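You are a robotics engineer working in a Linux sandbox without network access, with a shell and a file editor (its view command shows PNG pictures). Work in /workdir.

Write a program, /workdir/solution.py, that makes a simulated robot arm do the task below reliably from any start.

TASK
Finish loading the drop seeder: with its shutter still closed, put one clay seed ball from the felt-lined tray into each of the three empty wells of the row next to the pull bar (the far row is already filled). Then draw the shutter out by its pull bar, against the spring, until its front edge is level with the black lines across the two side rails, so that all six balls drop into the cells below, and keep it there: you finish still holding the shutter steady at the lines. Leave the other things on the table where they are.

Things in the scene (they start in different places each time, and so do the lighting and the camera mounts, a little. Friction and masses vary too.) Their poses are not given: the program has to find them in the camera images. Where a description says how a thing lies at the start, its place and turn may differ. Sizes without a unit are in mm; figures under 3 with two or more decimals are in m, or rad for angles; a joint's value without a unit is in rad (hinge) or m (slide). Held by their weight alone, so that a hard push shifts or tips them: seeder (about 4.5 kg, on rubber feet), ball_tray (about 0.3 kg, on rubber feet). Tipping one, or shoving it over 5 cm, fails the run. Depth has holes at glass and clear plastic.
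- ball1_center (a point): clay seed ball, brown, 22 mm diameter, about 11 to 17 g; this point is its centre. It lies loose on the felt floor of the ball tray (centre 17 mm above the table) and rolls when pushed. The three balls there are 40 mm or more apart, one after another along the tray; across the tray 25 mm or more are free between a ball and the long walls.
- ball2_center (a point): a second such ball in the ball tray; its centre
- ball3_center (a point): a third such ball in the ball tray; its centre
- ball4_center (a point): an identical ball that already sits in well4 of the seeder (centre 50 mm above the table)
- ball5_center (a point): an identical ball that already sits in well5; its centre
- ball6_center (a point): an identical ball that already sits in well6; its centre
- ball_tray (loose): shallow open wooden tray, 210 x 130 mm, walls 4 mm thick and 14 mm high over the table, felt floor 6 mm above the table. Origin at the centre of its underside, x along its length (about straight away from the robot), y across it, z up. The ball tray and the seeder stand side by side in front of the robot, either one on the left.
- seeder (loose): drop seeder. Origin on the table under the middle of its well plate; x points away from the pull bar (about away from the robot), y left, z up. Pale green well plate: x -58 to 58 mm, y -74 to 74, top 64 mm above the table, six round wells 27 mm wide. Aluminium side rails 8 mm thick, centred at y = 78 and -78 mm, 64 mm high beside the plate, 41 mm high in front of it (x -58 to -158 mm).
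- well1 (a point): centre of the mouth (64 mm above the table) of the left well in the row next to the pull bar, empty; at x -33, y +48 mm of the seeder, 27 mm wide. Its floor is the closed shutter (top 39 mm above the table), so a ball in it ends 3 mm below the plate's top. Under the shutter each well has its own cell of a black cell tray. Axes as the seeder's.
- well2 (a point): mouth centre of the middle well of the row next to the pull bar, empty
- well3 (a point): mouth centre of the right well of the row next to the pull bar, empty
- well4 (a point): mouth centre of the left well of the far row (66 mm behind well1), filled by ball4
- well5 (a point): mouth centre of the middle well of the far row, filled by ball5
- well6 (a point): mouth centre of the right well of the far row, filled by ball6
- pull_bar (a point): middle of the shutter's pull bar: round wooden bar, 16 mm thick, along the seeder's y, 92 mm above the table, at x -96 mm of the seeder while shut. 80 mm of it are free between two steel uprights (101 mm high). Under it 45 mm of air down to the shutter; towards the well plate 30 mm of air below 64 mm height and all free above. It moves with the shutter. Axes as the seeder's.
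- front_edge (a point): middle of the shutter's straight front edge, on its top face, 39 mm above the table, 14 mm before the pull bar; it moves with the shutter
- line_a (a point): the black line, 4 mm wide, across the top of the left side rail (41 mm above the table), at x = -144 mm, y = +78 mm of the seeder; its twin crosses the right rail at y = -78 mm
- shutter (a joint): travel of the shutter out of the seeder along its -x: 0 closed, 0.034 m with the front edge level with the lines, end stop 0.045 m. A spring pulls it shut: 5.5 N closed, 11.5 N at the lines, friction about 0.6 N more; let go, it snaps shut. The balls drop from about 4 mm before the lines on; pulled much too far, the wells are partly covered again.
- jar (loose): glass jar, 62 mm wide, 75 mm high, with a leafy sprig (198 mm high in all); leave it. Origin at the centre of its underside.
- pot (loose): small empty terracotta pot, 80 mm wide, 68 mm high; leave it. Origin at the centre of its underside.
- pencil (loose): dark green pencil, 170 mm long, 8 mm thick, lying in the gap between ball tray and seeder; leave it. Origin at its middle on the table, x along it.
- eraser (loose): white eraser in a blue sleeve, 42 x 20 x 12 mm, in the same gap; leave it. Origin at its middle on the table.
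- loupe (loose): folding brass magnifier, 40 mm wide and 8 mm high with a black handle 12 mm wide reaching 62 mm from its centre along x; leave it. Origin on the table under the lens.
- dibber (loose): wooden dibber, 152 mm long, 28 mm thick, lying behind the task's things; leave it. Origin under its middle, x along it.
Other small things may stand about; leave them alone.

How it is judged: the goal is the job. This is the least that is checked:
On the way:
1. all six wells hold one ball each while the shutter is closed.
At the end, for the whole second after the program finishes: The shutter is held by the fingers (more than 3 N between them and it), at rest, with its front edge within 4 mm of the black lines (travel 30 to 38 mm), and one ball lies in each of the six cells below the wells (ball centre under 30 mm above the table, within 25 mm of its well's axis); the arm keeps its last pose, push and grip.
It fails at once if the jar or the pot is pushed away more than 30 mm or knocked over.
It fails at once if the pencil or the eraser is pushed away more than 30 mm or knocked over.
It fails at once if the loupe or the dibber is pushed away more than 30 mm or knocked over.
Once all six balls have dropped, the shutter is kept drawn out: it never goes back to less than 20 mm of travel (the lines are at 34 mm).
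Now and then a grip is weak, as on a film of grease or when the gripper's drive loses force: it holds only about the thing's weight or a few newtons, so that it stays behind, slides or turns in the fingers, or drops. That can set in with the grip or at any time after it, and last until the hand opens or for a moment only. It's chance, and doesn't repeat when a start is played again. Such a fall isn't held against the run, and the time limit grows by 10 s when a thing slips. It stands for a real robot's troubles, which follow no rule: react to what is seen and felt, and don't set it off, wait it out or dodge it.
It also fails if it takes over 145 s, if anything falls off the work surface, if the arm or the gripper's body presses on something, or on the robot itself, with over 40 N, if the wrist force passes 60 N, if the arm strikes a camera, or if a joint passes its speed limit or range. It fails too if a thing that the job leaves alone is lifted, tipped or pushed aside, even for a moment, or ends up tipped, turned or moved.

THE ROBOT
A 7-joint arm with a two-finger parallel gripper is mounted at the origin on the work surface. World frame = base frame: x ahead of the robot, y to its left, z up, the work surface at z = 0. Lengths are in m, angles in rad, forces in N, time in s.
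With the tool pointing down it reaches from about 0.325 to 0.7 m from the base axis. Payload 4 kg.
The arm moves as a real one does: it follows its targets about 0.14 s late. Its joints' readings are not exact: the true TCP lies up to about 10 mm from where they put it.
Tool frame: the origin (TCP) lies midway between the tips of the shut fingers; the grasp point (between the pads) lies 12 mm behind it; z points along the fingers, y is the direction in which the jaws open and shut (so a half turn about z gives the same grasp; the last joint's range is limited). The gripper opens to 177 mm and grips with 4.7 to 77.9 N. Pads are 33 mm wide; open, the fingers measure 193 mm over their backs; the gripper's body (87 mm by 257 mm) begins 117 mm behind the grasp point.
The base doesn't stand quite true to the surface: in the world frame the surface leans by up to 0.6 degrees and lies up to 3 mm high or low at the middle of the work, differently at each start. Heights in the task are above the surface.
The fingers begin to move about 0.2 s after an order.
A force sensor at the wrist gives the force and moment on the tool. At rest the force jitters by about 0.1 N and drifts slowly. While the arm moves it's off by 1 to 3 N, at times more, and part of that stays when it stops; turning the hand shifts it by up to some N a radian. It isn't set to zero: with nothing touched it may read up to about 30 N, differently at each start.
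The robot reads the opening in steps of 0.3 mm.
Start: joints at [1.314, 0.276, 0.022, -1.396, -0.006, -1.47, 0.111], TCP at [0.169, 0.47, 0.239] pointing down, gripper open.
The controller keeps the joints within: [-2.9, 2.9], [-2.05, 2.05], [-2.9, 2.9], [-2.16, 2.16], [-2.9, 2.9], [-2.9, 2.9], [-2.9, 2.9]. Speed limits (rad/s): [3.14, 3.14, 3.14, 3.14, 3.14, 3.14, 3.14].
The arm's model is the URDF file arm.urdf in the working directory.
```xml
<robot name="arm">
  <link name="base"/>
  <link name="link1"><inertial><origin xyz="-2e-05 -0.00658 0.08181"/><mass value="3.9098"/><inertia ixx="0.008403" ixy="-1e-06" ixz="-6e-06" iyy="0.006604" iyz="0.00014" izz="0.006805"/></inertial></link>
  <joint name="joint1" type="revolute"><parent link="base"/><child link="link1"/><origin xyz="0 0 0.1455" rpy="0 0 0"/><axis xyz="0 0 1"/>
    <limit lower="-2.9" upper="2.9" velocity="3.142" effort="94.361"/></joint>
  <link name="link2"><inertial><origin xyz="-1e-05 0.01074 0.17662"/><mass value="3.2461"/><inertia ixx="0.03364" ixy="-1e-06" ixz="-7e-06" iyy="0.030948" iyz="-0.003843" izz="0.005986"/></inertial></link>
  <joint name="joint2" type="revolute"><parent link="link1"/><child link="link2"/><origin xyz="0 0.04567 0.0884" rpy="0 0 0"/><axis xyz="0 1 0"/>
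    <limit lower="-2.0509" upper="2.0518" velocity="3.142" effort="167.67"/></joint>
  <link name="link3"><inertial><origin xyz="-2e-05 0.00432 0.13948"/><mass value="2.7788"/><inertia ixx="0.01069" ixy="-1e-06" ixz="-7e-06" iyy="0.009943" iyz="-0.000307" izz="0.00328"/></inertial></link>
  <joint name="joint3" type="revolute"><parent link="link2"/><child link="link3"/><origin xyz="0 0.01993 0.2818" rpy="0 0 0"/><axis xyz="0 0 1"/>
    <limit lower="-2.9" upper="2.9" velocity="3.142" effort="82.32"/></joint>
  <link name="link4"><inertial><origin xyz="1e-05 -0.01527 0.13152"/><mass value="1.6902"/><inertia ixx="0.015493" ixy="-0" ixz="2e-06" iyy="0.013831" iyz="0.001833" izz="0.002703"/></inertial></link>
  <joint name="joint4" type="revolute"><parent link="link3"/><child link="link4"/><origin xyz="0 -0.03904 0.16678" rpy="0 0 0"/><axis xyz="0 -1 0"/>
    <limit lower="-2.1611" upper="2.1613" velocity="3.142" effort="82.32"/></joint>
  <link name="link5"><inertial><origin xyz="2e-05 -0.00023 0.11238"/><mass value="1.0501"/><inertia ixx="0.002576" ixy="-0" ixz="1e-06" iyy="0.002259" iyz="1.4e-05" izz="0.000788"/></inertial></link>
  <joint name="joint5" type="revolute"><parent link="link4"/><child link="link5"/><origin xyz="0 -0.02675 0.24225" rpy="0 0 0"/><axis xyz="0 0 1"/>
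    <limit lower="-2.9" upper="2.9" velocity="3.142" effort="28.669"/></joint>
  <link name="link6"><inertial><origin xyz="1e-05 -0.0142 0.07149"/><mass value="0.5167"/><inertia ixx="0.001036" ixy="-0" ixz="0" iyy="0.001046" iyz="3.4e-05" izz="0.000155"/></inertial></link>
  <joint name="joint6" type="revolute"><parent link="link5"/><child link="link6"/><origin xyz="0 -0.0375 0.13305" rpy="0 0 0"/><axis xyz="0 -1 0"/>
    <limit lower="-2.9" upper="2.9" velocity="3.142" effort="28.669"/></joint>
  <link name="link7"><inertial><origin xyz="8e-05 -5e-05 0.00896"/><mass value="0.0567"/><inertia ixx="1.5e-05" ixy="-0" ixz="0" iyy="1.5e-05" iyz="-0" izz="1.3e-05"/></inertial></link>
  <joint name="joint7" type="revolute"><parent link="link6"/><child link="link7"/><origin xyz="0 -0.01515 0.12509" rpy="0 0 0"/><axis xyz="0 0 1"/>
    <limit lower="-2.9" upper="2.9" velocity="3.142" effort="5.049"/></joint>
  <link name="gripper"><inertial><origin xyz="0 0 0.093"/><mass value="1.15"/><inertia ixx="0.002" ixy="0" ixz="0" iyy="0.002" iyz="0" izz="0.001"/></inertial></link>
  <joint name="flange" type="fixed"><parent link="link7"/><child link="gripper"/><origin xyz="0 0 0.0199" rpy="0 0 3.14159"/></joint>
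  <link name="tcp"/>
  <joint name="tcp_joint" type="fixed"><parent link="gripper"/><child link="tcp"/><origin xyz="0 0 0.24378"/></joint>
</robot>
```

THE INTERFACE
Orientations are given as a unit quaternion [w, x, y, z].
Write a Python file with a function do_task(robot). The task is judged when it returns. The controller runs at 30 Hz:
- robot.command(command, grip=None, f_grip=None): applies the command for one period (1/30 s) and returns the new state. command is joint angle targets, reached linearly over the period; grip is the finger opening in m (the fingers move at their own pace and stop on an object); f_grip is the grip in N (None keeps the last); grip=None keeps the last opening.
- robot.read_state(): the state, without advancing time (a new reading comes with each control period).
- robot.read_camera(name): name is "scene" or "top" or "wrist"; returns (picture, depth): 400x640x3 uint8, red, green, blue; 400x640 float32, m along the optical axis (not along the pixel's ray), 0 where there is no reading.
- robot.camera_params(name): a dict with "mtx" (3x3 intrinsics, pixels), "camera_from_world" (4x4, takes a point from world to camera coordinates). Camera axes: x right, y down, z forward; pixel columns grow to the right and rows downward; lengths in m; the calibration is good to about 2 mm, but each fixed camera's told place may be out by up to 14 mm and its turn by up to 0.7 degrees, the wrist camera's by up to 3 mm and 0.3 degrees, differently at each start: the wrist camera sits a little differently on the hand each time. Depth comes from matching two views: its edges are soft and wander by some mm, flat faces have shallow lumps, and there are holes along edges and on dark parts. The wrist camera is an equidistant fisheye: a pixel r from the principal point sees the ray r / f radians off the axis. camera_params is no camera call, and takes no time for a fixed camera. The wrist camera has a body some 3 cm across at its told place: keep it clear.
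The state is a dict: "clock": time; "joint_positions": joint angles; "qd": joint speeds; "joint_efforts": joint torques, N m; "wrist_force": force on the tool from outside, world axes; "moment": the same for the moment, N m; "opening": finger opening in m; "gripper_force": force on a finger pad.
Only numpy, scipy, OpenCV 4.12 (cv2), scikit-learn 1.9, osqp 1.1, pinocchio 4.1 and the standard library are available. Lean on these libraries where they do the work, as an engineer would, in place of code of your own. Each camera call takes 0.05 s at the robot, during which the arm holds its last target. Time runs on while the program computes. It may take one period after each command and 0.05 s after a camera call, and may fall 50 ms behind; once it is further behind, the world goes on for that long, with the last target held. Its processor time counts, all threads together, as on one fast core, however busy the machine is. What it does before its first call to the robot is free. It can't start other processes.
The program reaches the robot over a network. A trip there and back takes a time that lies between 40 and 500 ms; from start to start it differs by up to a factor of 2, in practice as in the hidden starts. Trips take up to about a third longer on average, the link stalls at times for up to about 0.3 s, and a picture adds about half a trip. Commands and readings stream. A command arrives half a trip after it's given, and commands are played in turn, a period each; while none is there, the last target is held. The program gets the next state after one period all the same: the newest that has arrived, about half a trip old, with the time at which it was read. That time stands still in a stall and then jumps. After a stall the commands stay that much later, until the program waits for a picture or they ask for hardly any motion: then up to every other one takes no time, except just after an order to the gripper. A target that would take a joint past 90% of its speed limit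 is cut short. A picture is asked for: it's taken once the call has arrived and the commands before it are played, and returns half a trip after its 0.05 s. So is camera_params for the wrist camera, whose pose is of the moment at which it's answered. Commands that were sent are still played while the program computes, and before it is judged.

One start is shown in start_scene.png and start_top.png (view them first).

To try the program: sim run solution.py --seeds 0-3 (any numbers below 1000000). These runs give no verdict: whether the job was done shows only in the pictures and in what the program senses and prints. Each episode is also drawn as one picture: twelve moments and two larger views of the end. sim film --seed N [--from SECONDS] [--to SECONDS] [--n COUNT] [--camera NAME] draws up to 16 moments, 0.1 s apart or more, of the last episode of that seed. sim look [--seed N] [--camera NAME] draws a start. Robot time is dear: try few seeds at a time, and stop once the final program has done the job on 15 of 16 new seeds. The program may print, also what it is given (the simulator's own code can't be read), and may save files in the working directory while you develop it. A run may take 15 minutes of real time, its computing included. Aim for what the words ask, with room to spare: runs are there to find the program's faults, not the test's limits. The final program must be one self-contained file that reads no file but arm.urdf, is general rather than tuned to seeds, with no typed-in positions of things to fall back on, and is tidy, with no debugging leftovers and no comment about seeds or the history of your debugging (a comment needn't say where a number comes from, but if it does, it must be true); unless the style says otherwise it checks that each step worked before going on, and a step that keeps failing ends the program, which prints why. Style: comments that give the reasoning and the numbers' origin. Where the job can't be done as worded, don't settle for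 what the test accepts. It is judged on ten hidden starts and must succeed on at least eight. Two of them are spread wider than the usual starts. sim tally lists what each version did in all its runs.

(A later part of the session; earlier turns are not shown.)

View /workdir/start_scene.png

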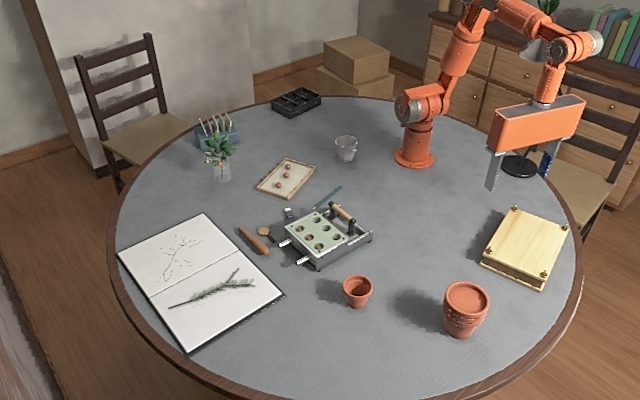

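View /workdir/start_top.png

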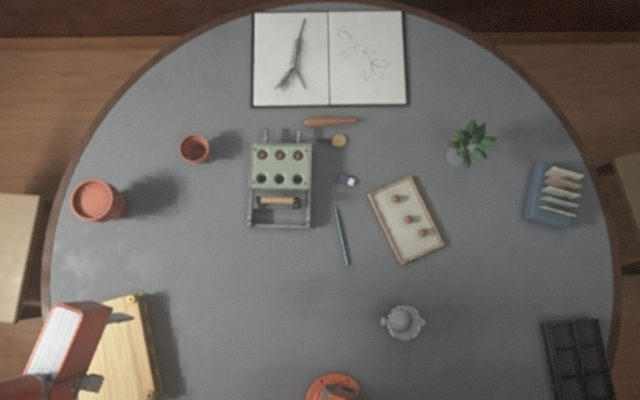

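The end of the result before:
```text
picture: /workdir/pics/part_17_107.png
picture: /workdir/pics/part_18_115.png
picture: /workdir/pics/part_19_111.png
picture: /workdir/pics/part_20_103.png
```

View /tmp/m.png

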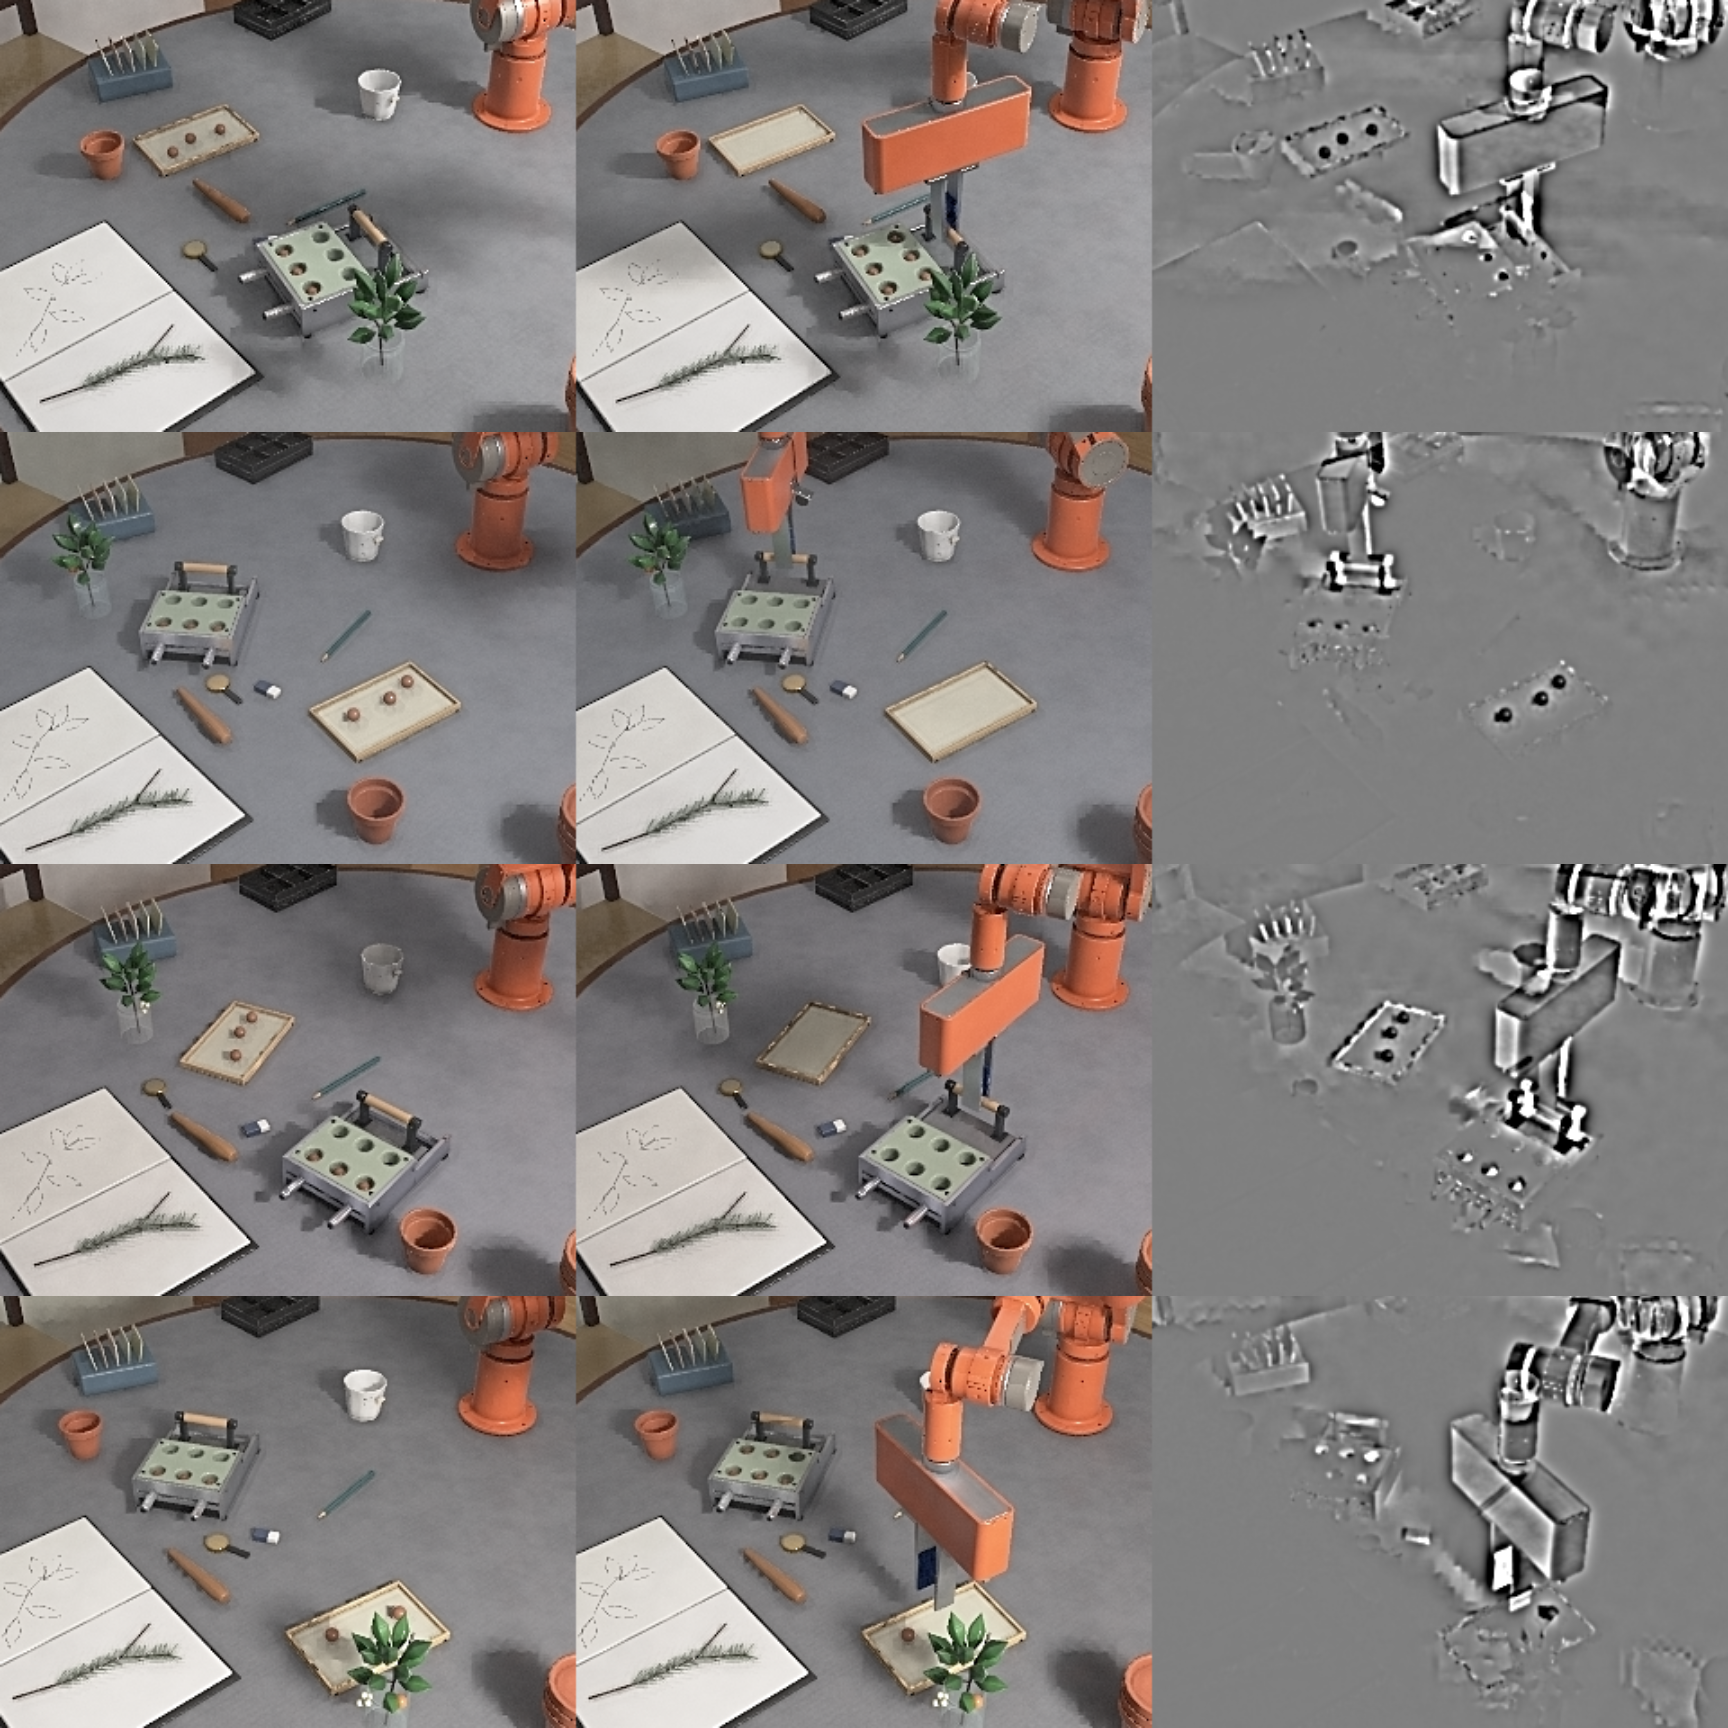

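```bash
cd /workdir; sim film --seed 103 --from 55 --to 60.25 --n 16 --camera scene; sim film --seed 101 --from 0 --to 60 --n 16 --camera top; ls -t pics | head -2; python3 -c "
import cv2,glob
print(cv2.imread(sorted(glob.glob('pics/part_*_101.png'),key=lambda f:int(f.split('_')[1]))[-1]).shape)"
```

View /workdir/pics/part_21_103.png

```text
picture: /workdir/pics/part_21_103.png
picture: /workdir/pics/part_22_101.png
part_22_101.png
part_21_103.png
(900, 1200, 3)
```

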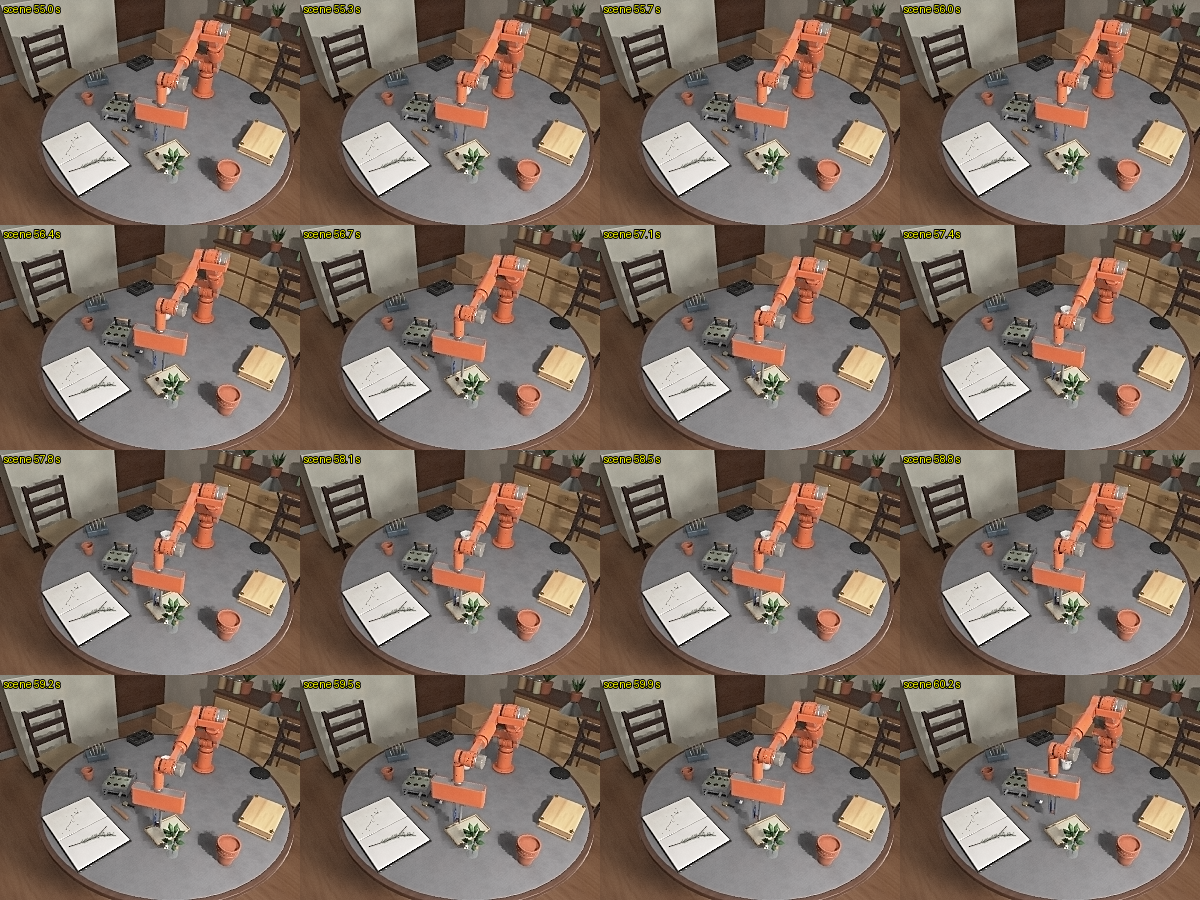

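```bash
cd /workdir; cat > /tmp/e.py <<'E'
import cv2,glob,numpy as np
T=[]
for s in range(100,116):
    f=[f for f in glob.glob(f'pics/part_*_{s}.png') if 1<=int(f.split('_')[1])<=16][0];im=cv2.imread(f)
    fr=[im[y:y+450,x:x+600].astype('f4') for y in(0,450) for x in(0,600)]
    def red(x): x=cv2.GaussianBlur(x,(0,0),.8);return (x[...,2]-x[...,0])/(x.sum(2)+30)
    r=red(fr[0]);m=(r>.07).astype('u1');m[:115]=0;m[260:]=0;m[:,:250]=0;m[:,400:]=0
    n,l,st,c=cv2.connectedComponentsWithStats(m)
    k=[i for i in range(1,n) if 40<st[i,2]<75 and st[i,3]<25 and st[i,4]>250]
    if not k: print(s,'none');continue
    M=cv2.dilate((l==k[0]).astype('u1'),np.ones((7,7)))>0;V,U=np.indices(M.shape);o=[]
    for x in fr:
        rr=red(x);w=np.clip((rr-.03)/.05,0,1)*M;o.append(np.array([(w*U).sum(),(w*V).sum()])/w.sum())
    print(s,[np.round((p-o[0])*2.7,1).tolist() for p in o[1:]])
    if s==101:
        cx,cy=c[k[0]].astype(int);cv2.imwrite('/tmp/m.png',cv2.resize(np.hstack([x[cy-25:cy+25,cx-45:cx+45] for x in fr]),None,fx=5,fy=5,interpolation=cv2.INTER_CUBIC))
E
python3 /tmp/e.py
```

View /tmp/m.png

```text
100 [[-0.5, 0.1], [-0.0, 0.0], [0.3, -0.0]]
101 [[0.1, 0.1], [0.3, 0.1], [0.2, 0.1]]
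102 [[-0.1, 0.0], [-0.0, -0.0], [-0.0, 0.0]]
103 [[0.1, -0.0], [-0.0, -0.0], [13.8, -10.1]]
104 [[0.0, -0.0], [23.0, -0.8], [0.1, 0.0]]
105 [[0.3, 0.4], [-0.0, 0.0], [-0.1, -0.0]]
106 [[0.0, 0.0], [0.1, 0.0], [0.1, 0.0]]
107 [[0.2, -0.6], [0.5, -0.7], [0.0, -0.6]]
108 [[0.1, 0.0], [0.0, 0.0], [0.1, 0.0]]
109 [[-0.1, 0.0], [0.0, 0.1], [-0.0, 0.1]]
110 [[0.3, 0.0], [0.1, -0.1], [0.6, 0.0]]
111 [[-0.0, 0.0], [0.3, 0.0], [-0.0, 0.0]]
112 [[-0.1, 0.0], [-0.1, 0.0], [-0.2, 0.0]]
113 [[0.3, 0.0], [0.0, 0.2], [0.3, 0.0]]
114 [[0.7, 0.2], [0.2, 0.2], [0.4, 0.2]]
115 [[0.7, 0.1], [-0.1, 0.0], [-0.1, 0.1]]
[ WARN:0@0.217] global loadsave.cpp:1063 imwrite_ Unsupported depth image for selected encoder is fallbacked to CV_8U.
```

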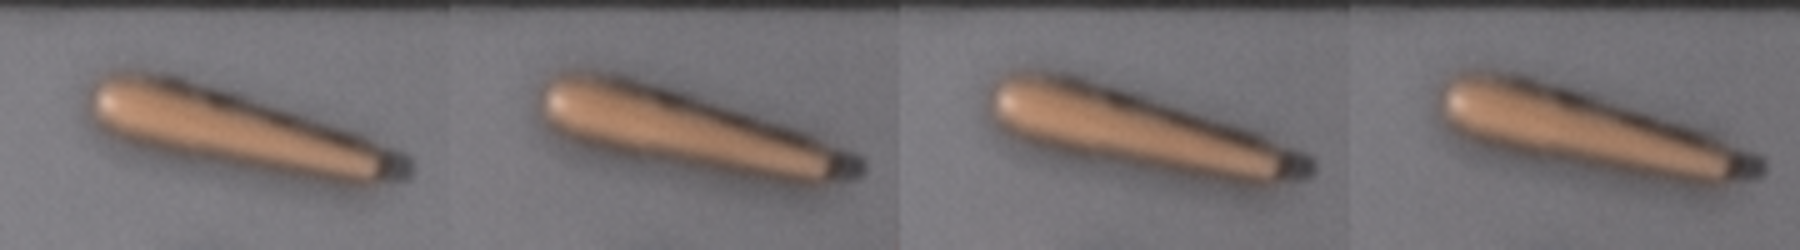

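```bash
cd /workdir; cat > /tmp/e.py <<'E'
import cv2,glob,numpy as np
for s in range(100,116):
    f=[f for f in glob.glob(f'pics/part_*_{s}.png') if 1<=int(f.split('_')[1])<=16][0];im=cv2.imread(f)
    fr=[cv2.GaussianBlur(im[y:y+450,x:x+600].astype('f4'),(0,0),.8) for y in(0,450) for x in(0,600)]
    def ch(x):
        c=x/(x.sum(2,keepdims=True)+30);c-=np.median(c[150:330,150:450].reshape(-1,3),0);return c
    C=[ch(x) for x in fr];out=[]
    for name,fn,t in(('grn',lambda c:c[...,1]-c[...,2],.035),('red',lambda c:c[...,2]-c[...,0],.09),('blu',lambda c:c[...,0]-c[...,2],.035)):
        m=(fn(C[0])>t).astype('u1');m[:115]=0;m[330:]=0;m[:,:125]=0;m[:,480:]=0
        n,l,st,c=cv2.connectedComponentsWithStats(cv2.dilate(m,np.ones((3,3))))
        for i in range(1,n):
            if st[i,4]<90 or st[i,4]>3000: continue
            M=cv2.dilate((l==i).astype('u1'),np.ones((5,5)))>0;V,U=np.indices(M.shape);o=[];W=[]
            for x in C:
                w=np.clip((fn(x)-t*.5)/t,0,1)*M;W.append(w.sum()+1e-6);o.append(np.array([(w*U).sum(),(w*V).sum()])/W[-1])
            d=[np.round((p-o[0])*2.7,1).tolist() if abs(w/W[0]-1)<.25 else None for p,w in zip(o[1:],W[1:])]
            if any(x is None or np.hypot(*x)>1.5 for x in d[1:]): out.append((name,c[i].astype(int).tolist(),st[i,2:4].tolist(),d))
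    print(s);[print('   ',o) for o in out]
E
python3 /tmp/e.py
```

```text
100
    ('red', [207, 262], [36, 10], [None, [0.2, -0.2], [-20.5, 0.8]])
    ('blu', [294, 232], [7, 25], [[-0.4, 3.3], [-0.3, 2.4], [-0.3, 1.3]])
101
    ('red', [370, 188], [19, 17], [None, [5.6, 2.4], [0.2, -0.2]])
    ('red', [410, 256], [39, 20], [None, None, None])
102
    ('grn', [290, 273], [16, 49], [[0.1, 1.1], [0.4, 2.0], [-0.0, 0.3]])
    ('red', [151, 183], [35, 33], [[0.3, 0.2], [0.6, 0.6], [2.4, 1.5]])
    ('red', [214, 271], [35, 14], [[0.1, -0.1], None, [2.1, 0.3]])
    ('blu', [287, 263], [10, 28], [[0.0, 1.4], [0.1, 1.5], None])
103
    ('grn', [128, 138], [13, 13], [[-0.4, 0.7], None, [-0.4, 0.1]])
    ('grn', [128, 156], [14, 22], [[0.4, -3.5], None, [0.6, -0.3]])
    ('red', [286, 140], [58, 13], [[-0.2, 0.0], [-0.2, 0.0], None])
    ('red', [308, 168], [19, 17], [[0.0, 0.2], [0.0, 0.2], None])
    ('red', [159, 215], [7, 27], [None, [-1.5, 12.8], [-0.2, 0.9]])
104
    ('grn', [289, 244], [9, 52], [[-0.5, 0.5], None, [-0.8, -0.0]])
    ('red', [295, 138], [58, 13], [[-0.1, 0.0], [28.6, -0.8], [-0.1, 0.0]])
    ('red', [330, 169], [11, 10], [[-0.1, 0.0], None, None])
    ('red', [330, 190], [11, 10], [[-0.3, 0.1], None, None])
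    ('red', [168, 198], [11, 11], [None, [-0.0, 0.1], None])
    ('red', [149, 202], [11, 11], [None, [0.0, 0.1], [13.1, -2.1]])
    ('red', [328, 212], [11, 10], [None, None, None])
    ('red', [173, 249], [39, 15], [[0.3, -0.9], [0.5, 0.2], [-3.7, 0.7]])
105
    ('red', [301, 172], [18, 17], [None, None, [0.0, 0.0]])
    ('red', [262, 192], [11, 11], [None, None, None])
    ('red', [233, 234], [35, 23], [[-0.3, -0.4], None, None])
    ('red', [394, 271], [18, 48], [None, None, [-0.4, 0.6]])
    ('red', [442, 293], [17, 39], [None, None, [0.2, -0.2]])
    ('red', [412, 283], [11, 10], [None, None, None])
    ('blu', [317, 255], [7, 54], [None, None, None])
106
    ('red', [407, 200], [10, 11], [None, None, None])
    ('red', [417, 253], [39, 17], [None, None, None])
107
    ('grn', [155, 162], [49, 47], [None, None, None])
    ('grn', [164, 149], [13, 18], [None, None, None])
    ('grn', [297, 244], [11, 54], [[0.6, 0.8], [0.7, 0.7], [0.6, 1.6]])
    ('red', [319, 151], [16, 15], [[-0.1, -0.1], [-0.5, 0.7], None])
    ('red', [228, 215], [32, 11], [[0.7, -0.2], None, [-8.1, -2.5]])
    ('blu', [297, 244], [11, 55], [[0.6, 1.0], [0.7, 1.3], None])
108
    ('grn', [300, 286], [13, 58], [[-0.5, 0.9], [-0.4, -0.3], [0.1, -1.6]])
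    ('red', [212, 229], [10, 11], [None, [-0.1, 0.2], None])
    ('red', [230, 237], [10, 11], [None, [0.0, 0.7], None])
    ('red', [248, 246], [10, 10], [None, [-0.3, 2.0], [-0.0, 0.1]])
    ('red', [412, 267], [11, 10], [None, None, None])
    ('red', [202, 284], [37, 21], [[0.4, -0.1], None, [-24.9, -11.9]])
    ('blu', [302, 271], [7, 28], [None, None, [-0.3, 0.5]])
109
    ('red', [456, 152], [37, 34], [[-3.0, 2.9], [-0.9, 1.4], [-0.0, 0.0]])
    ('red', [308, 169], [19, 16], [[0.1, 0.1], [4.1, 0.2], [0.0, 0.1]])
    ('red', [358, 220], [38, 17], [None, None, None])
    ('blu', [289, 270], [13, 55], [[-1.6, -10.1], None, [-0.1, -0.6]])
110
    ('red', [389, 237], [39, 18], [None, [0.4, 0.6], None])
111
    ('grn', [437, 158], [46, 49], [[0.1, 0.5], None, [-0.3, 0.4]])
    ('red', [363, 154], [19, 16], [[-0.2, 0.3], [8.6, 3.3], [-0.3, 0.5]])
    ('red', [217, 231], [38, 16], [[-0.1, 0.4], [-0.2, 0.2], None])
112
    ('grn', [309, 247], [6, 34], [[0.0, 1.3], [0.1, 3.4], [0.2, 3.7]])
    ('red', [440, 177], [33, 19], [None, [-0.7, 0.4], [-2.1, -0.4]])
    ('red', [157, 266], [39, 10], [None, [0.7, -0.2], None])
    ('blu', [309, 247], [6, 34], [[0.0, 1.2], [0.2, 3.5], [0.3, 3.8]])
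113
    ('red', [239, 262], [38, 9], [[-0.7, 0.1], [0.6, 0.2], None])
114
    ('grn', [307, 245], [20, 56], [[-0.1, -0.6], [1.2, 4.7], [0.0, 0.4]])
    ('red', [359, 211], [40, 10], [None, [-0.1, 0.0], None])
    ('blu', [301, 193], [11, 12], [None, [3.0, -2.5], [0.7, 0.0]])
    ('blu', [308, 245], [19, 55], [None, None, [0.1, 0.7]])
115
    ('grn', [458, 131], [46, 42], [None, [-0.1, 0.3], [0.7, -4.1]])
    ('red', [157, 157], [35, 34], [[-0.0, -0.0], [2.2, 3.6], [0.0, -0.0]])
    ('red', [344, 181], [10, 11], [[-0.2, -0.0], [-0.0, -0.0], None])
    ('red', [399, 204], [32, 28], [None, [0.2, -0.1], [21.2, -16.5]])
    ('blu', [294, 187], [11, 10], [None, None, [0.4, -0.1]])
```

```bash
cd /workdir; cat > /tmp/e.py <<'E'
import cv2,glob,numpy as np
ims=[]
for s in range(100,116):
    f=[f for f in glob.glob(f'pics/part_*_{s}.png') if 1<=int(f.split('_')[1])<=16][0];im=cv2.imread(f)
    fr=[cv2.GaussianBlur(im[y:y+450,x:x+600].astype('f4'),(0,0),.8) for y in(0,450) for x in(0,600)]
    C=[(x[...,2]-x[...,0])/(x.sum(2)+1) for x in fr]
    m=(C[0]-np.median(C[0][150:330,150:450])>.015).astype('u1');m[:120]=0;m[340:]=0;m[:,:115]=0;m[:,490:]=0
    n,l,st,c=cv2.connectedComponentsWithStats(cv2.morphologyEx(m,cv2.MORPH_OPEN,np.ones((15,15))))
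    k=[i for i in range(1,n) if st[i,4]>3000]
    if not k: print(s,'none');continue
    x,y,w,h=st[k[0],:4];sl=np.s_[y-8:y+h+8,x-8:x+w+8]
    M=(l==k[0]).astype('u1');M=(cv2.dilate(M,np.ones((9,9)))-cv2.erode(M,np.ones((13,13))))[sl];o=[]
    for cc in C[1:]:
        try:
            r,W=cv2.findTransformECC(C[0][sl].copy(),cc[sl].copy(),np.eye(2,3,dtype='f4'),cv2.MOTION_EUCLIDEAN,(3,100,1e-6),M,1)
            cs=np.array([[8,8,1],[w+8,8,1],[8,h+8,1],[w+8,h+8,1.]]);o.append((round(r,2),round(float(np.linalg.norm(cs@W.T-cs[:,:2],axis=1).max()*2.7),1)))
        except cv2.error: o.append(None)
    print(s,o)
E
python3 /tmp/e.py
```

```text
100 [(1.0, 0.4), None, (1.0, 0.2)]
101 [(1.0, 0.9), (1.0, 0.7), (1.0, 0.4)]
102 [(1.0, 0.7), (1.0, 0.6), (1.0, 1.3)]
103 [None, (0.5, 8.4), (0.59, 37.1)]
104 [(0.99, 1.1), None, (1.0, 1.3)]
105 [(0.37, 14.7), None, None]
106 [(1.0, 0.3), (1.0, 0.1), (1.0, 0.3)]
107 [(1.0, 0.7), (1.0, 0.8), (1.0, 0.8)]
108 [(1.0, 0.3), (1.0, 0.1), (1.0, 4.0)]
109 [(1.0, 0.5), (1.0, 0.9), (1.0, 0.4)]
110 [(1.0, 0.6), (0.55, 23.4), (1.0, 0.5)]
111 [(1.0, 0.7), (0.42, 301.3), (0.99, 2.0)]
112 [(1.0, 0.7), (1.0, 0.8), (1.0, 0.9)]
113 [None, (0.99, 1.8), None]
114 [(0.42, 22.2), (1.0, 1.1), None]
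115 [(1.0, 1.5), None, (1.0, 0.5)]
```

```bash
cd /workdir; sim film --seed 108 --from 39.2 --to 43.7 --n 16 --camera wrist
```

View /workdir/pics/part_23_108.png

```text
picture: /workdir/pics/part_23_108.png
```

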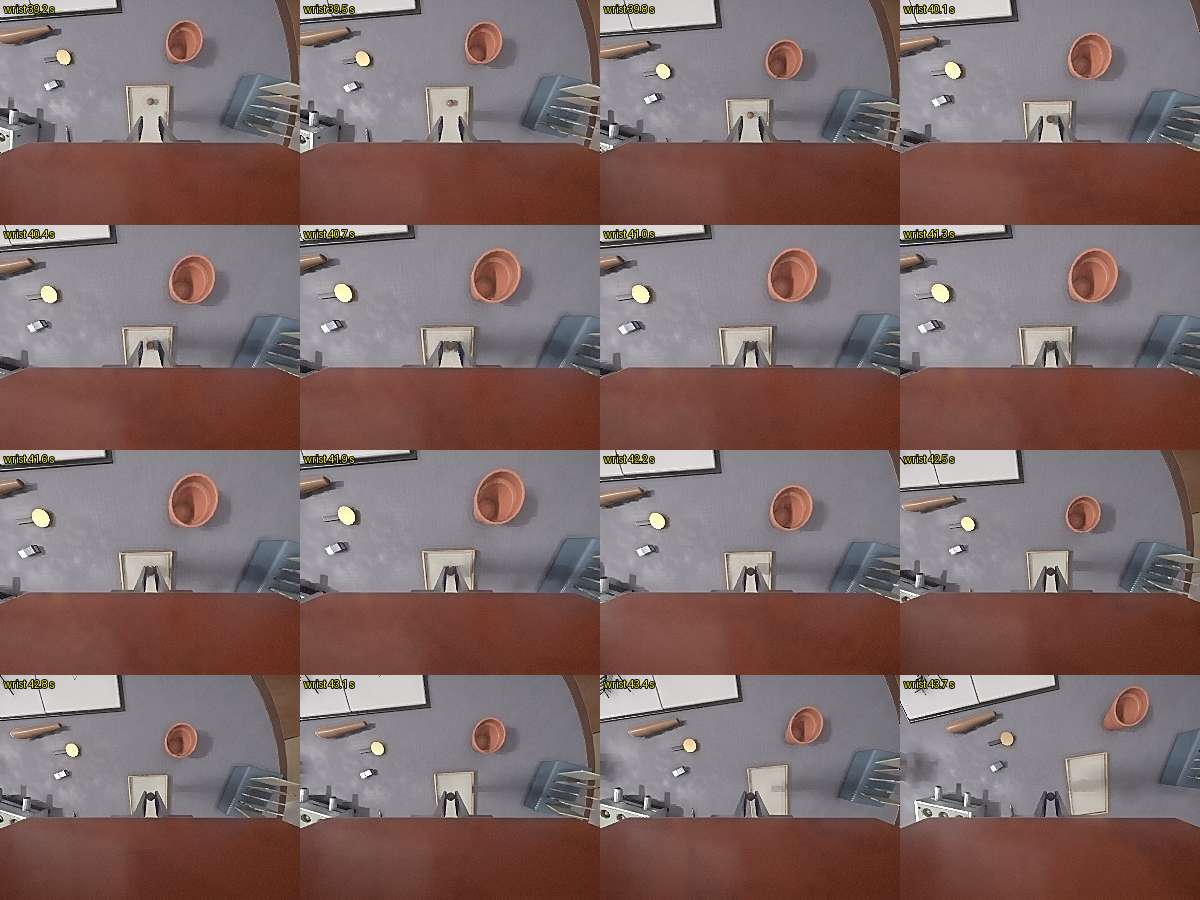

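```bash
cd /workdir; sim film --seed 108 --from 40.7 --to 41.3 --n 4 --camera wrist;  sim film --seed 108 --from 41.5 --to 42.1 --n 4 --camera wrist; python3 -c "
import cv2,numpy as np
R=[]
for f in ('pics/part_24_108.png','pics/part_25_108.png'):
    im=cv2.imread(f);R.append(np.hstack([cv2.resize(im[y+190:y+290,x+230:x+370],None,fx=3.2,fy=3.2,interpolation=cv2.INTER_CUBIC) for y in(0,450) for x in(0,600)]))
cv2.imwrite('/tmp/m.png',np.vstack(R))"
```

View /tmp/m.png

```text
picture: /workdir/pics/part_24_108.png
picture: /workdir/pics/part_25_108.png
```

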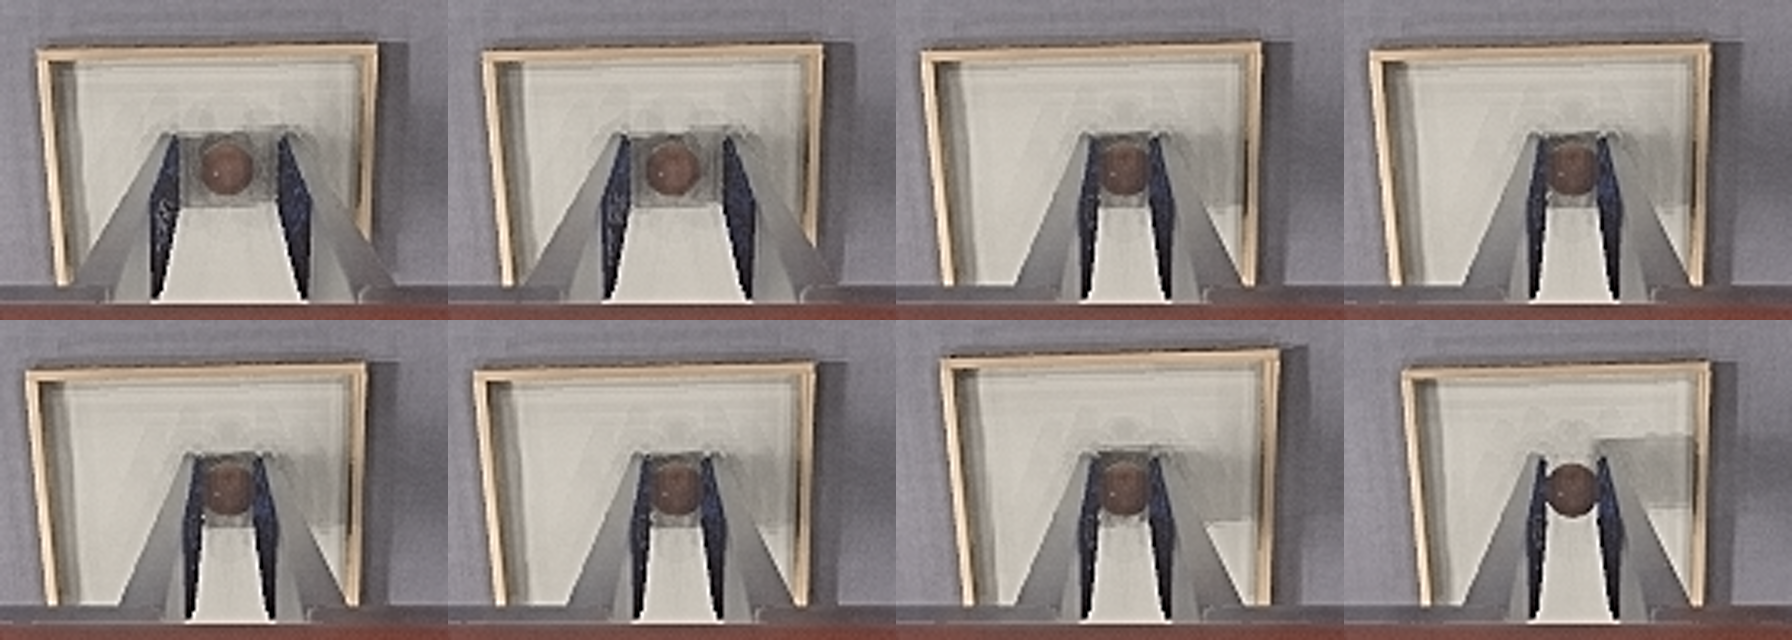

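```bash
cd /workdir; cat > dbg.py <<'E'
import numpy as np,pickle
np.set_printoptions(precision=1,suppress=True,linewidth=200)
def do_task(robot):
    ns={'__name__':'s'};exec(open('solution.py').read(),ns);A=ns['Arm'];J=ns['Job'];L=[];V=[]
    ot=A.tick
    def tick(s,pose=None):
        ot(s,pose);st=s.state;L.append((st['clock'],s.pose[:3]*1000,s.tool(st['joint_positions'])[:3,3]*1000,st['opening']*1000,st['gripper_force'],st['wrist_force'].copy()))
    A.tick=tick
    ol=A.look
    def look(s):
        v=ol(s);T=s.tool(s.state['joint_positions']);V.append((s.state['clock'],T,s.state['opening'],v.points.astype('f4'),v.valid,v.redness,v.brightness));return v
    A.look=look
    op=J.pick
    def pick(s,turn):
        n=len(L);r=op(s,turn);s.arm.wait(.7);f0=[l for l in L[n:] if l[1][2]>60][-8][5]
        v=V[-1];print('pick: floor z',np.median(v[3][120:150,300:340,2]).round(4)*1000)
        k=[i for i in range(n,len(L)) if L[i][2][2]<26];f0=L[k[0]-25][5]
        for l in L[k[0]:k[-1]+1:2]: print('  %.2f'%l[0],l[1],l[2],'%.1f %.1f'%l[3:5],l[5]-f0)
        return r
    J.pick=pick;J.draw_shutter=lambda s:None
    ns['do_task'](robot);pickle.dump(V,open('/workdir/dbg.pkl','wb'))
E
sim run dbg.py --seeds 108
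```

```text
seed 108: ran (52.26 s, 2.29 s of it while the program computed)
  peaks (forces smoothed over 0.04 s; joint_speed as a share of its limit): {'wrist_N': 6.03, 'joint_speed': 0.52}
  printed:
      11.2 s  gripped 20.9 mm with 15.0 N
    pick: floor z 5.7999997
      10.33 [ 451.8 -270.1   10.1] [ 452.5 -269.9   25.4] 40.1 0.0 [0.7 1.1 0.4]
      10.40 [ 451.8 -270.1   10.1] [ 452.4 -269.9   22.1] 40.1 0.0 [0.7 1.5 0.4]
      10.46 [ 451.8 -270.1   10.1] [ 452.3 -269.8   19. ] 40.1 0.0 [ 1.   0.7 -0.9]
      10.53 [ 451.8 -270.1   10.1] [ 452.1 -269.7   15.4] 40.1 0.0 [ 1.   0.9 -0.6]
      10.60 [ 451.8 -270.1   10.1] [ 452.  -269.7   12.9] 40.1 0.0 [ 1.   1.1 -0.4]
      10.66 [ 451.8 -270.1   10.1] [ 452.  -269.7   11.5] 40.1 0.0 [ 1.2  1.3 -0.3]
      10.72 [ 451.8 -270.1   10.1] [ 451.9 -269.8   10.7] 40.1 0.0 [ 1.1  1.1 -0.3]
      10.78 [ 451.8 -270.1   10.1] [ 451.9 -269.9   10.4] 40.1 0.0 [ 0.9  1.3 -0.2]
      10.87 [ 451.8 -270.1   10.1] [ 451.9 -270.    10.2] 38.6 0.0 [ 1.   0.9 -0.1]
      10.91 [ 451.8 -270.1   10.1] [ 451.9 -270.1   10.2] 33.3 0.0 [ 1.   1.1 -0.2]
      10.98 [ 451.8 -270.1   10.1] [ 451.9 -270.1   10.2] 21.2 15.2 [ 1.   1.4 -0.4]
      11.04 [ 451.8 -270.1   10.1] [ 451.9 -270.1   10.1] 20.9 15.0 [ 1.1  1.1 -0.3]
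      11.12 [ 451.8 -270.1   10.1] [ 451.8 -270.1   10.1] 20.9 15.0 [ 1.1  1.1 -0. ]
      11.19 [ 451.8 -270.1   10.1] [ 451.8 -270.1   10.1] 20.9 15.0 [1.1 1.  0. ]
      11.26 [ 451.8 -270.1   11.8] [ 451.8 -270.1   10.1] 20.9 15.0 [ 1.1  1.2 -0. ]
      11.33 [ 451.8 -270.1   16.4] [ 451.8 -270.1   10.1] 20.9 15.0 [ 1.1  1.2 -0. ]
      11.40 [ 451.8 -270.1   23.2] [ 451.9 -270.1   10.1] 20.9 15.0 [1.2 1.1 0.2]
      11.46 [ 451.8 -270.1   30.5] [ 451.9 -270.1   10.1] 20.9 15.0 [1.  1.2 0. ]
      11.52 [ 451.8 -270.1   36.4] [ 451.9 -270.    10.1] 20.9 15.0 [0.9 0.9 0.2]
      11.60 [ 451.8 -270.1   39.5] [ 451.9 -270.    10.1] 20.9 15.0 [1.1 0.9 0.2]
      11.65 [ 451.8 -270.1   40.1] [ 451.9 -270.    10.1] 20.9 15.0 [1.2 1.1 0.3]
      11.72 [ 451.8 -270.1   40.1] [ 451.7 -269.9   10.1] 20.9 15.0 [2.  1.1 0.1]
      11.80 [ 451.8 -270.1   40.1] [ 448.8 -268.6   11.4] 20.9 15.0 [ 0.9  1.3 -1.5]
      11.87 [ 451.8 -270.1   40.1] [ 447.6 -268.2   16.8] 20.9 15.0 [ 0.8  1.6 -0.7]
      11.93 [ 451.8 -270.1   40.1] [ 449.3 -269.3   24. ] 20.9 15.0 [1.1 0.4 0. ]
      20.4 s  wells: ball empty empty ball ball ball
      25.8 s  gripped 20.9 mm with 15.1 N
    pick: floor z 5.7000003
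      24.99 [ 506.8 -276.5    9.8] [ 507.3 -276.6   25.8] 40.1 0.0 [1.  0.2 0.3]
      25.07 [ 506.8 -276.5    9.8] [ 507.1 -276.4   21.8] 40.1 0.0 [0.6 0.5 0.2]
      25.14 [ 506.8 -276.5    9.8] [ 507.  -276.4   18.3] 40.1 0.0 [1.2 0.3 0. ]
      25.20 [ 506.8 -276.5    9.8] [ 506.9 -276.3   15.5] 40.1 0.0 [ 0.9  0.4 -0.2]
      25.27 [ 506.8 -276.5    9.8] [ 506.8 -276.3   12.6] 40.1 0.0 [ 0.8  0.8 -0.3]
      25.33 [ 506.8 -276.5    9.8] [ 506.8 -276.2   11.2] 40.1 0.0 [ 0.9  1.  -0.3]
      25.41 [ 506.8 -276.5    9.8] [ 506.8 -276.3   10.3] 40.1 0.0 [0.9 0.6 0.3]
      25.48 [ 506.8 -276.5    9.8] [ 506.9 -276.3   10. ] 40.1 0.0 [0.9 0.8 0.2]
      25.53 [ 506.8 -276.5    9.8] [ 506.9 -276.4   10. ] 39.3 0.2 [0.8 0.5 0.7]
      25.61 [ 506.8 -276.5    9.8] [ 506.9 -276.6   10. ] 29.0 0.1 [0.8 0.8 0.4]
      25.68 [ 506.8 -276.5    9.8] [ 506.9 -276.7    9.9] 20.9 15.0 [1.1 0.7 0.5]
      25.73 [ 506.8 -276.5    9.8] [ 506.9 -276.7    9.9] 20.9 15.0 [1.  0.7 0.6]
      25.80 [ 506.8 -276.5    9.8] [ 506.9 -276.7    9.9] 20.9 15.0 [0.8 0.7 0.7]
      25.87 [ 506.8 -276.5    9.8] [ 506.9 -276.7    9.9] 20.9 15.1 [0.9 0.6 0.8]
      25.94 [ 506.8 -276.5   11.5] [ 506.9 -276.7    9.9] 20.9 15.1 [1.1 0.4 1.1]
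      26.01 [ 506.8 -276.5   16. ] [ 506.9 -276.7    9.9] 20.9 15.3 [1.2 0.6 1.4]
      26.07 [ 506.8 -276.5   22.9] [ 506.9 -276.7    9.9] 20.9 15.4 [1.  0.6 1.6]
      26.14 [ 506.8 -276.5   30.2] [ 506.9 -276.7    9.9] 20.9 15.4 [1.  0.8 1.7]
      26.19 [ 506.8 -276.5   36.1] [ 506.9 -276.7    9.9] 20.9 15.4 [1.2 0.7 1.6]
      26.27 [ 506.8 -276.5   39.2] [ 506.9 -276.7    9.9] 20.9 15.4 [1.1 0.5 1.6]
      26.34 [ 506.8 -276.5   39.8] [ 506.9 -276.7    9.9] 20.9 15.4 [1.1 0.5 1.6]
      26.41 [ 506.8 -276.5   39.8] [ 506.7 -276.6    9.9] 20.9 15.2 [ 2.6 -0.   1.4]
      26.47 [ 506.8 -276.5   39.8] [ 504.3 -275.6   10.4] 20.9 15.0 [ 0.3  0.3 -1.1]
      26.53 [ 506.8 -276.5   39.8] [ 502.  -274.7   14.8] 20.9 15.0 [ 0.5  0.3 -0.9]
      26.61 [ 506.8 -276.5   39.8] [ 503.6 -275.5   22.9] 20.9 15.0 [ 0.9  0.2 -0.3]
      35.2 s  wells: ball ball empty ball ball ball
      40.9 s  gripped 20.9 mm with 18.0 N
    pick: floor z 5.1000004
      40.07 [ 554.9 -299.4    9.3] [ 555.2 -300.    25. ] 40.1 0.0 [ 0.2 -0.3 -0.7]
      40.14 [ 554.9 -299.4    9.3] [ 555.  -299.9   21.4] 40.1 0.0 [ 0.2 -0.  -0.9]
      40.20 [ 554.9 -299.4    9.3] [ 554.9 -299.8   18.3] 40.1 0.0 [ 0.6 -0.4 -1.2]
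      40.27 [ 554.9 -299.4    9.3] [ 554.8 -299.7   14.7] 40.1 0.0 [ 0.3 -0.4 -1. ]
      40.33 [ 554.9 -299.4    9.3] [ 554.7 -299.7   12.5] 40.1 0.0 [ 0.3 -0.2 -0.8]
      40.40 [ 554.9 -299.4    9.3] [ 554.7 -299.7   10.8] 40.1 0.0 [ 0.5 -0.2 -1.1]
      40.45 [ 554.9 -299.4    9.3] [ 554.7 -299.7   10.5] 40.1 1.1 [0.  0.1 1.5]
      40.54 [ 554.9 -299.4    9.3] [ 554.7 -299.7   10.4] 40.1 1.9 [0.1 0.3 2.8]
      40.61 [ 554.9 -299.4    9.3] [ 554.7 -300.2   10.4] 38.6 1.6 [-0.4 -2.   2.6]
      40.67 [ 554.9 -299.4    9.3] [ 555.1 -302.2   10.3] 29.2 1.8 [ 1.2 -0.6  3.1]
      40.74 [ 554.9 -299.4    9.3] [ 554.5 -303.6   10.3] 20.9 16.1 [ 0.5 -2.1  3.1]
      40.81 [ 554.9 -299.4    9.3] [ 554.6 -303.6   10.3] 20.9 17.7 [ 0.1 -1.8  4.3]
      40.88 [ 554.9 -299.4    9.3] [ 554.6 -303.6   10.3] 20.9 18.0 [ 0.1 -1.8  4.5]
      40.93 [ 554.9 -299.4    9.4] [ 554.6 -303.6   10.3] 20.9 18.0 [-0.1 -2.   4.5]
      41.00 [ 554.9 -299.4   11. ] [ 554.6 -303.6   10.3] 20.9 18.1 [-0.2 -2.   4.6]
      41.07 [ 554.9 -299.4   15.6] [ 554.6 -303.6   10.3] 20.9 18.1 [-0.1 -2.   4.6]
      41.14 [ 554.9 -299.4   22.4] [ 554.6 -303.6   10.3] 20.9 18.1 [-0.1 -1.9  4.7]
      41.21 [ 554.9 -299.4   29.8] [ 554.6 -303.6   10.3] 20.9 18.1 [-0.1 -2.   4.4]
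      41.27 [ 554.9 -299.4   35.6] [ 554.6 -303.6   10.3] 20.9 18.1 [-0.1 -1.9  4.7]
      41.33 [ 554.9 -299.4   38.7] [ 554.6 -303.6   10.3] 20.9 18.1 [ 0.  -2.   4.7]
      41.41 [ 554.9 -299.4   39.3] [ 554.6 -303.6   10.3] 20.9 18.1 [-0.  -2.   4.6]
      41.48 [ 554.9 -299.4   39.3] [ 554.6 -303.5   10.3] 20.9 17.6 [ 1.7 -2.9  3.3]
      41.53 [ 554.9 -299.4   39.3] [ 553.3 -301.6   10.5] 20.9 15.2 [ 1.7 -2.2 -0.1]
      41.59 [ 554.9 -299.4   39.3] [ 550.  -298.1   12.3] 20.9 15.0 [-0.5 -0.3 -2.3]
      41.67 [ 554.9 -299.4   39.3] [ 551.2 -296.8   20.7] 20.9 15.0 [ 1.1 -0.5 -1.2]
      50.4 s  wells: ball ball ball ball ball ball
seed 108 drawn, picture: /workdir/pics/film_30_108.png
1 run
```

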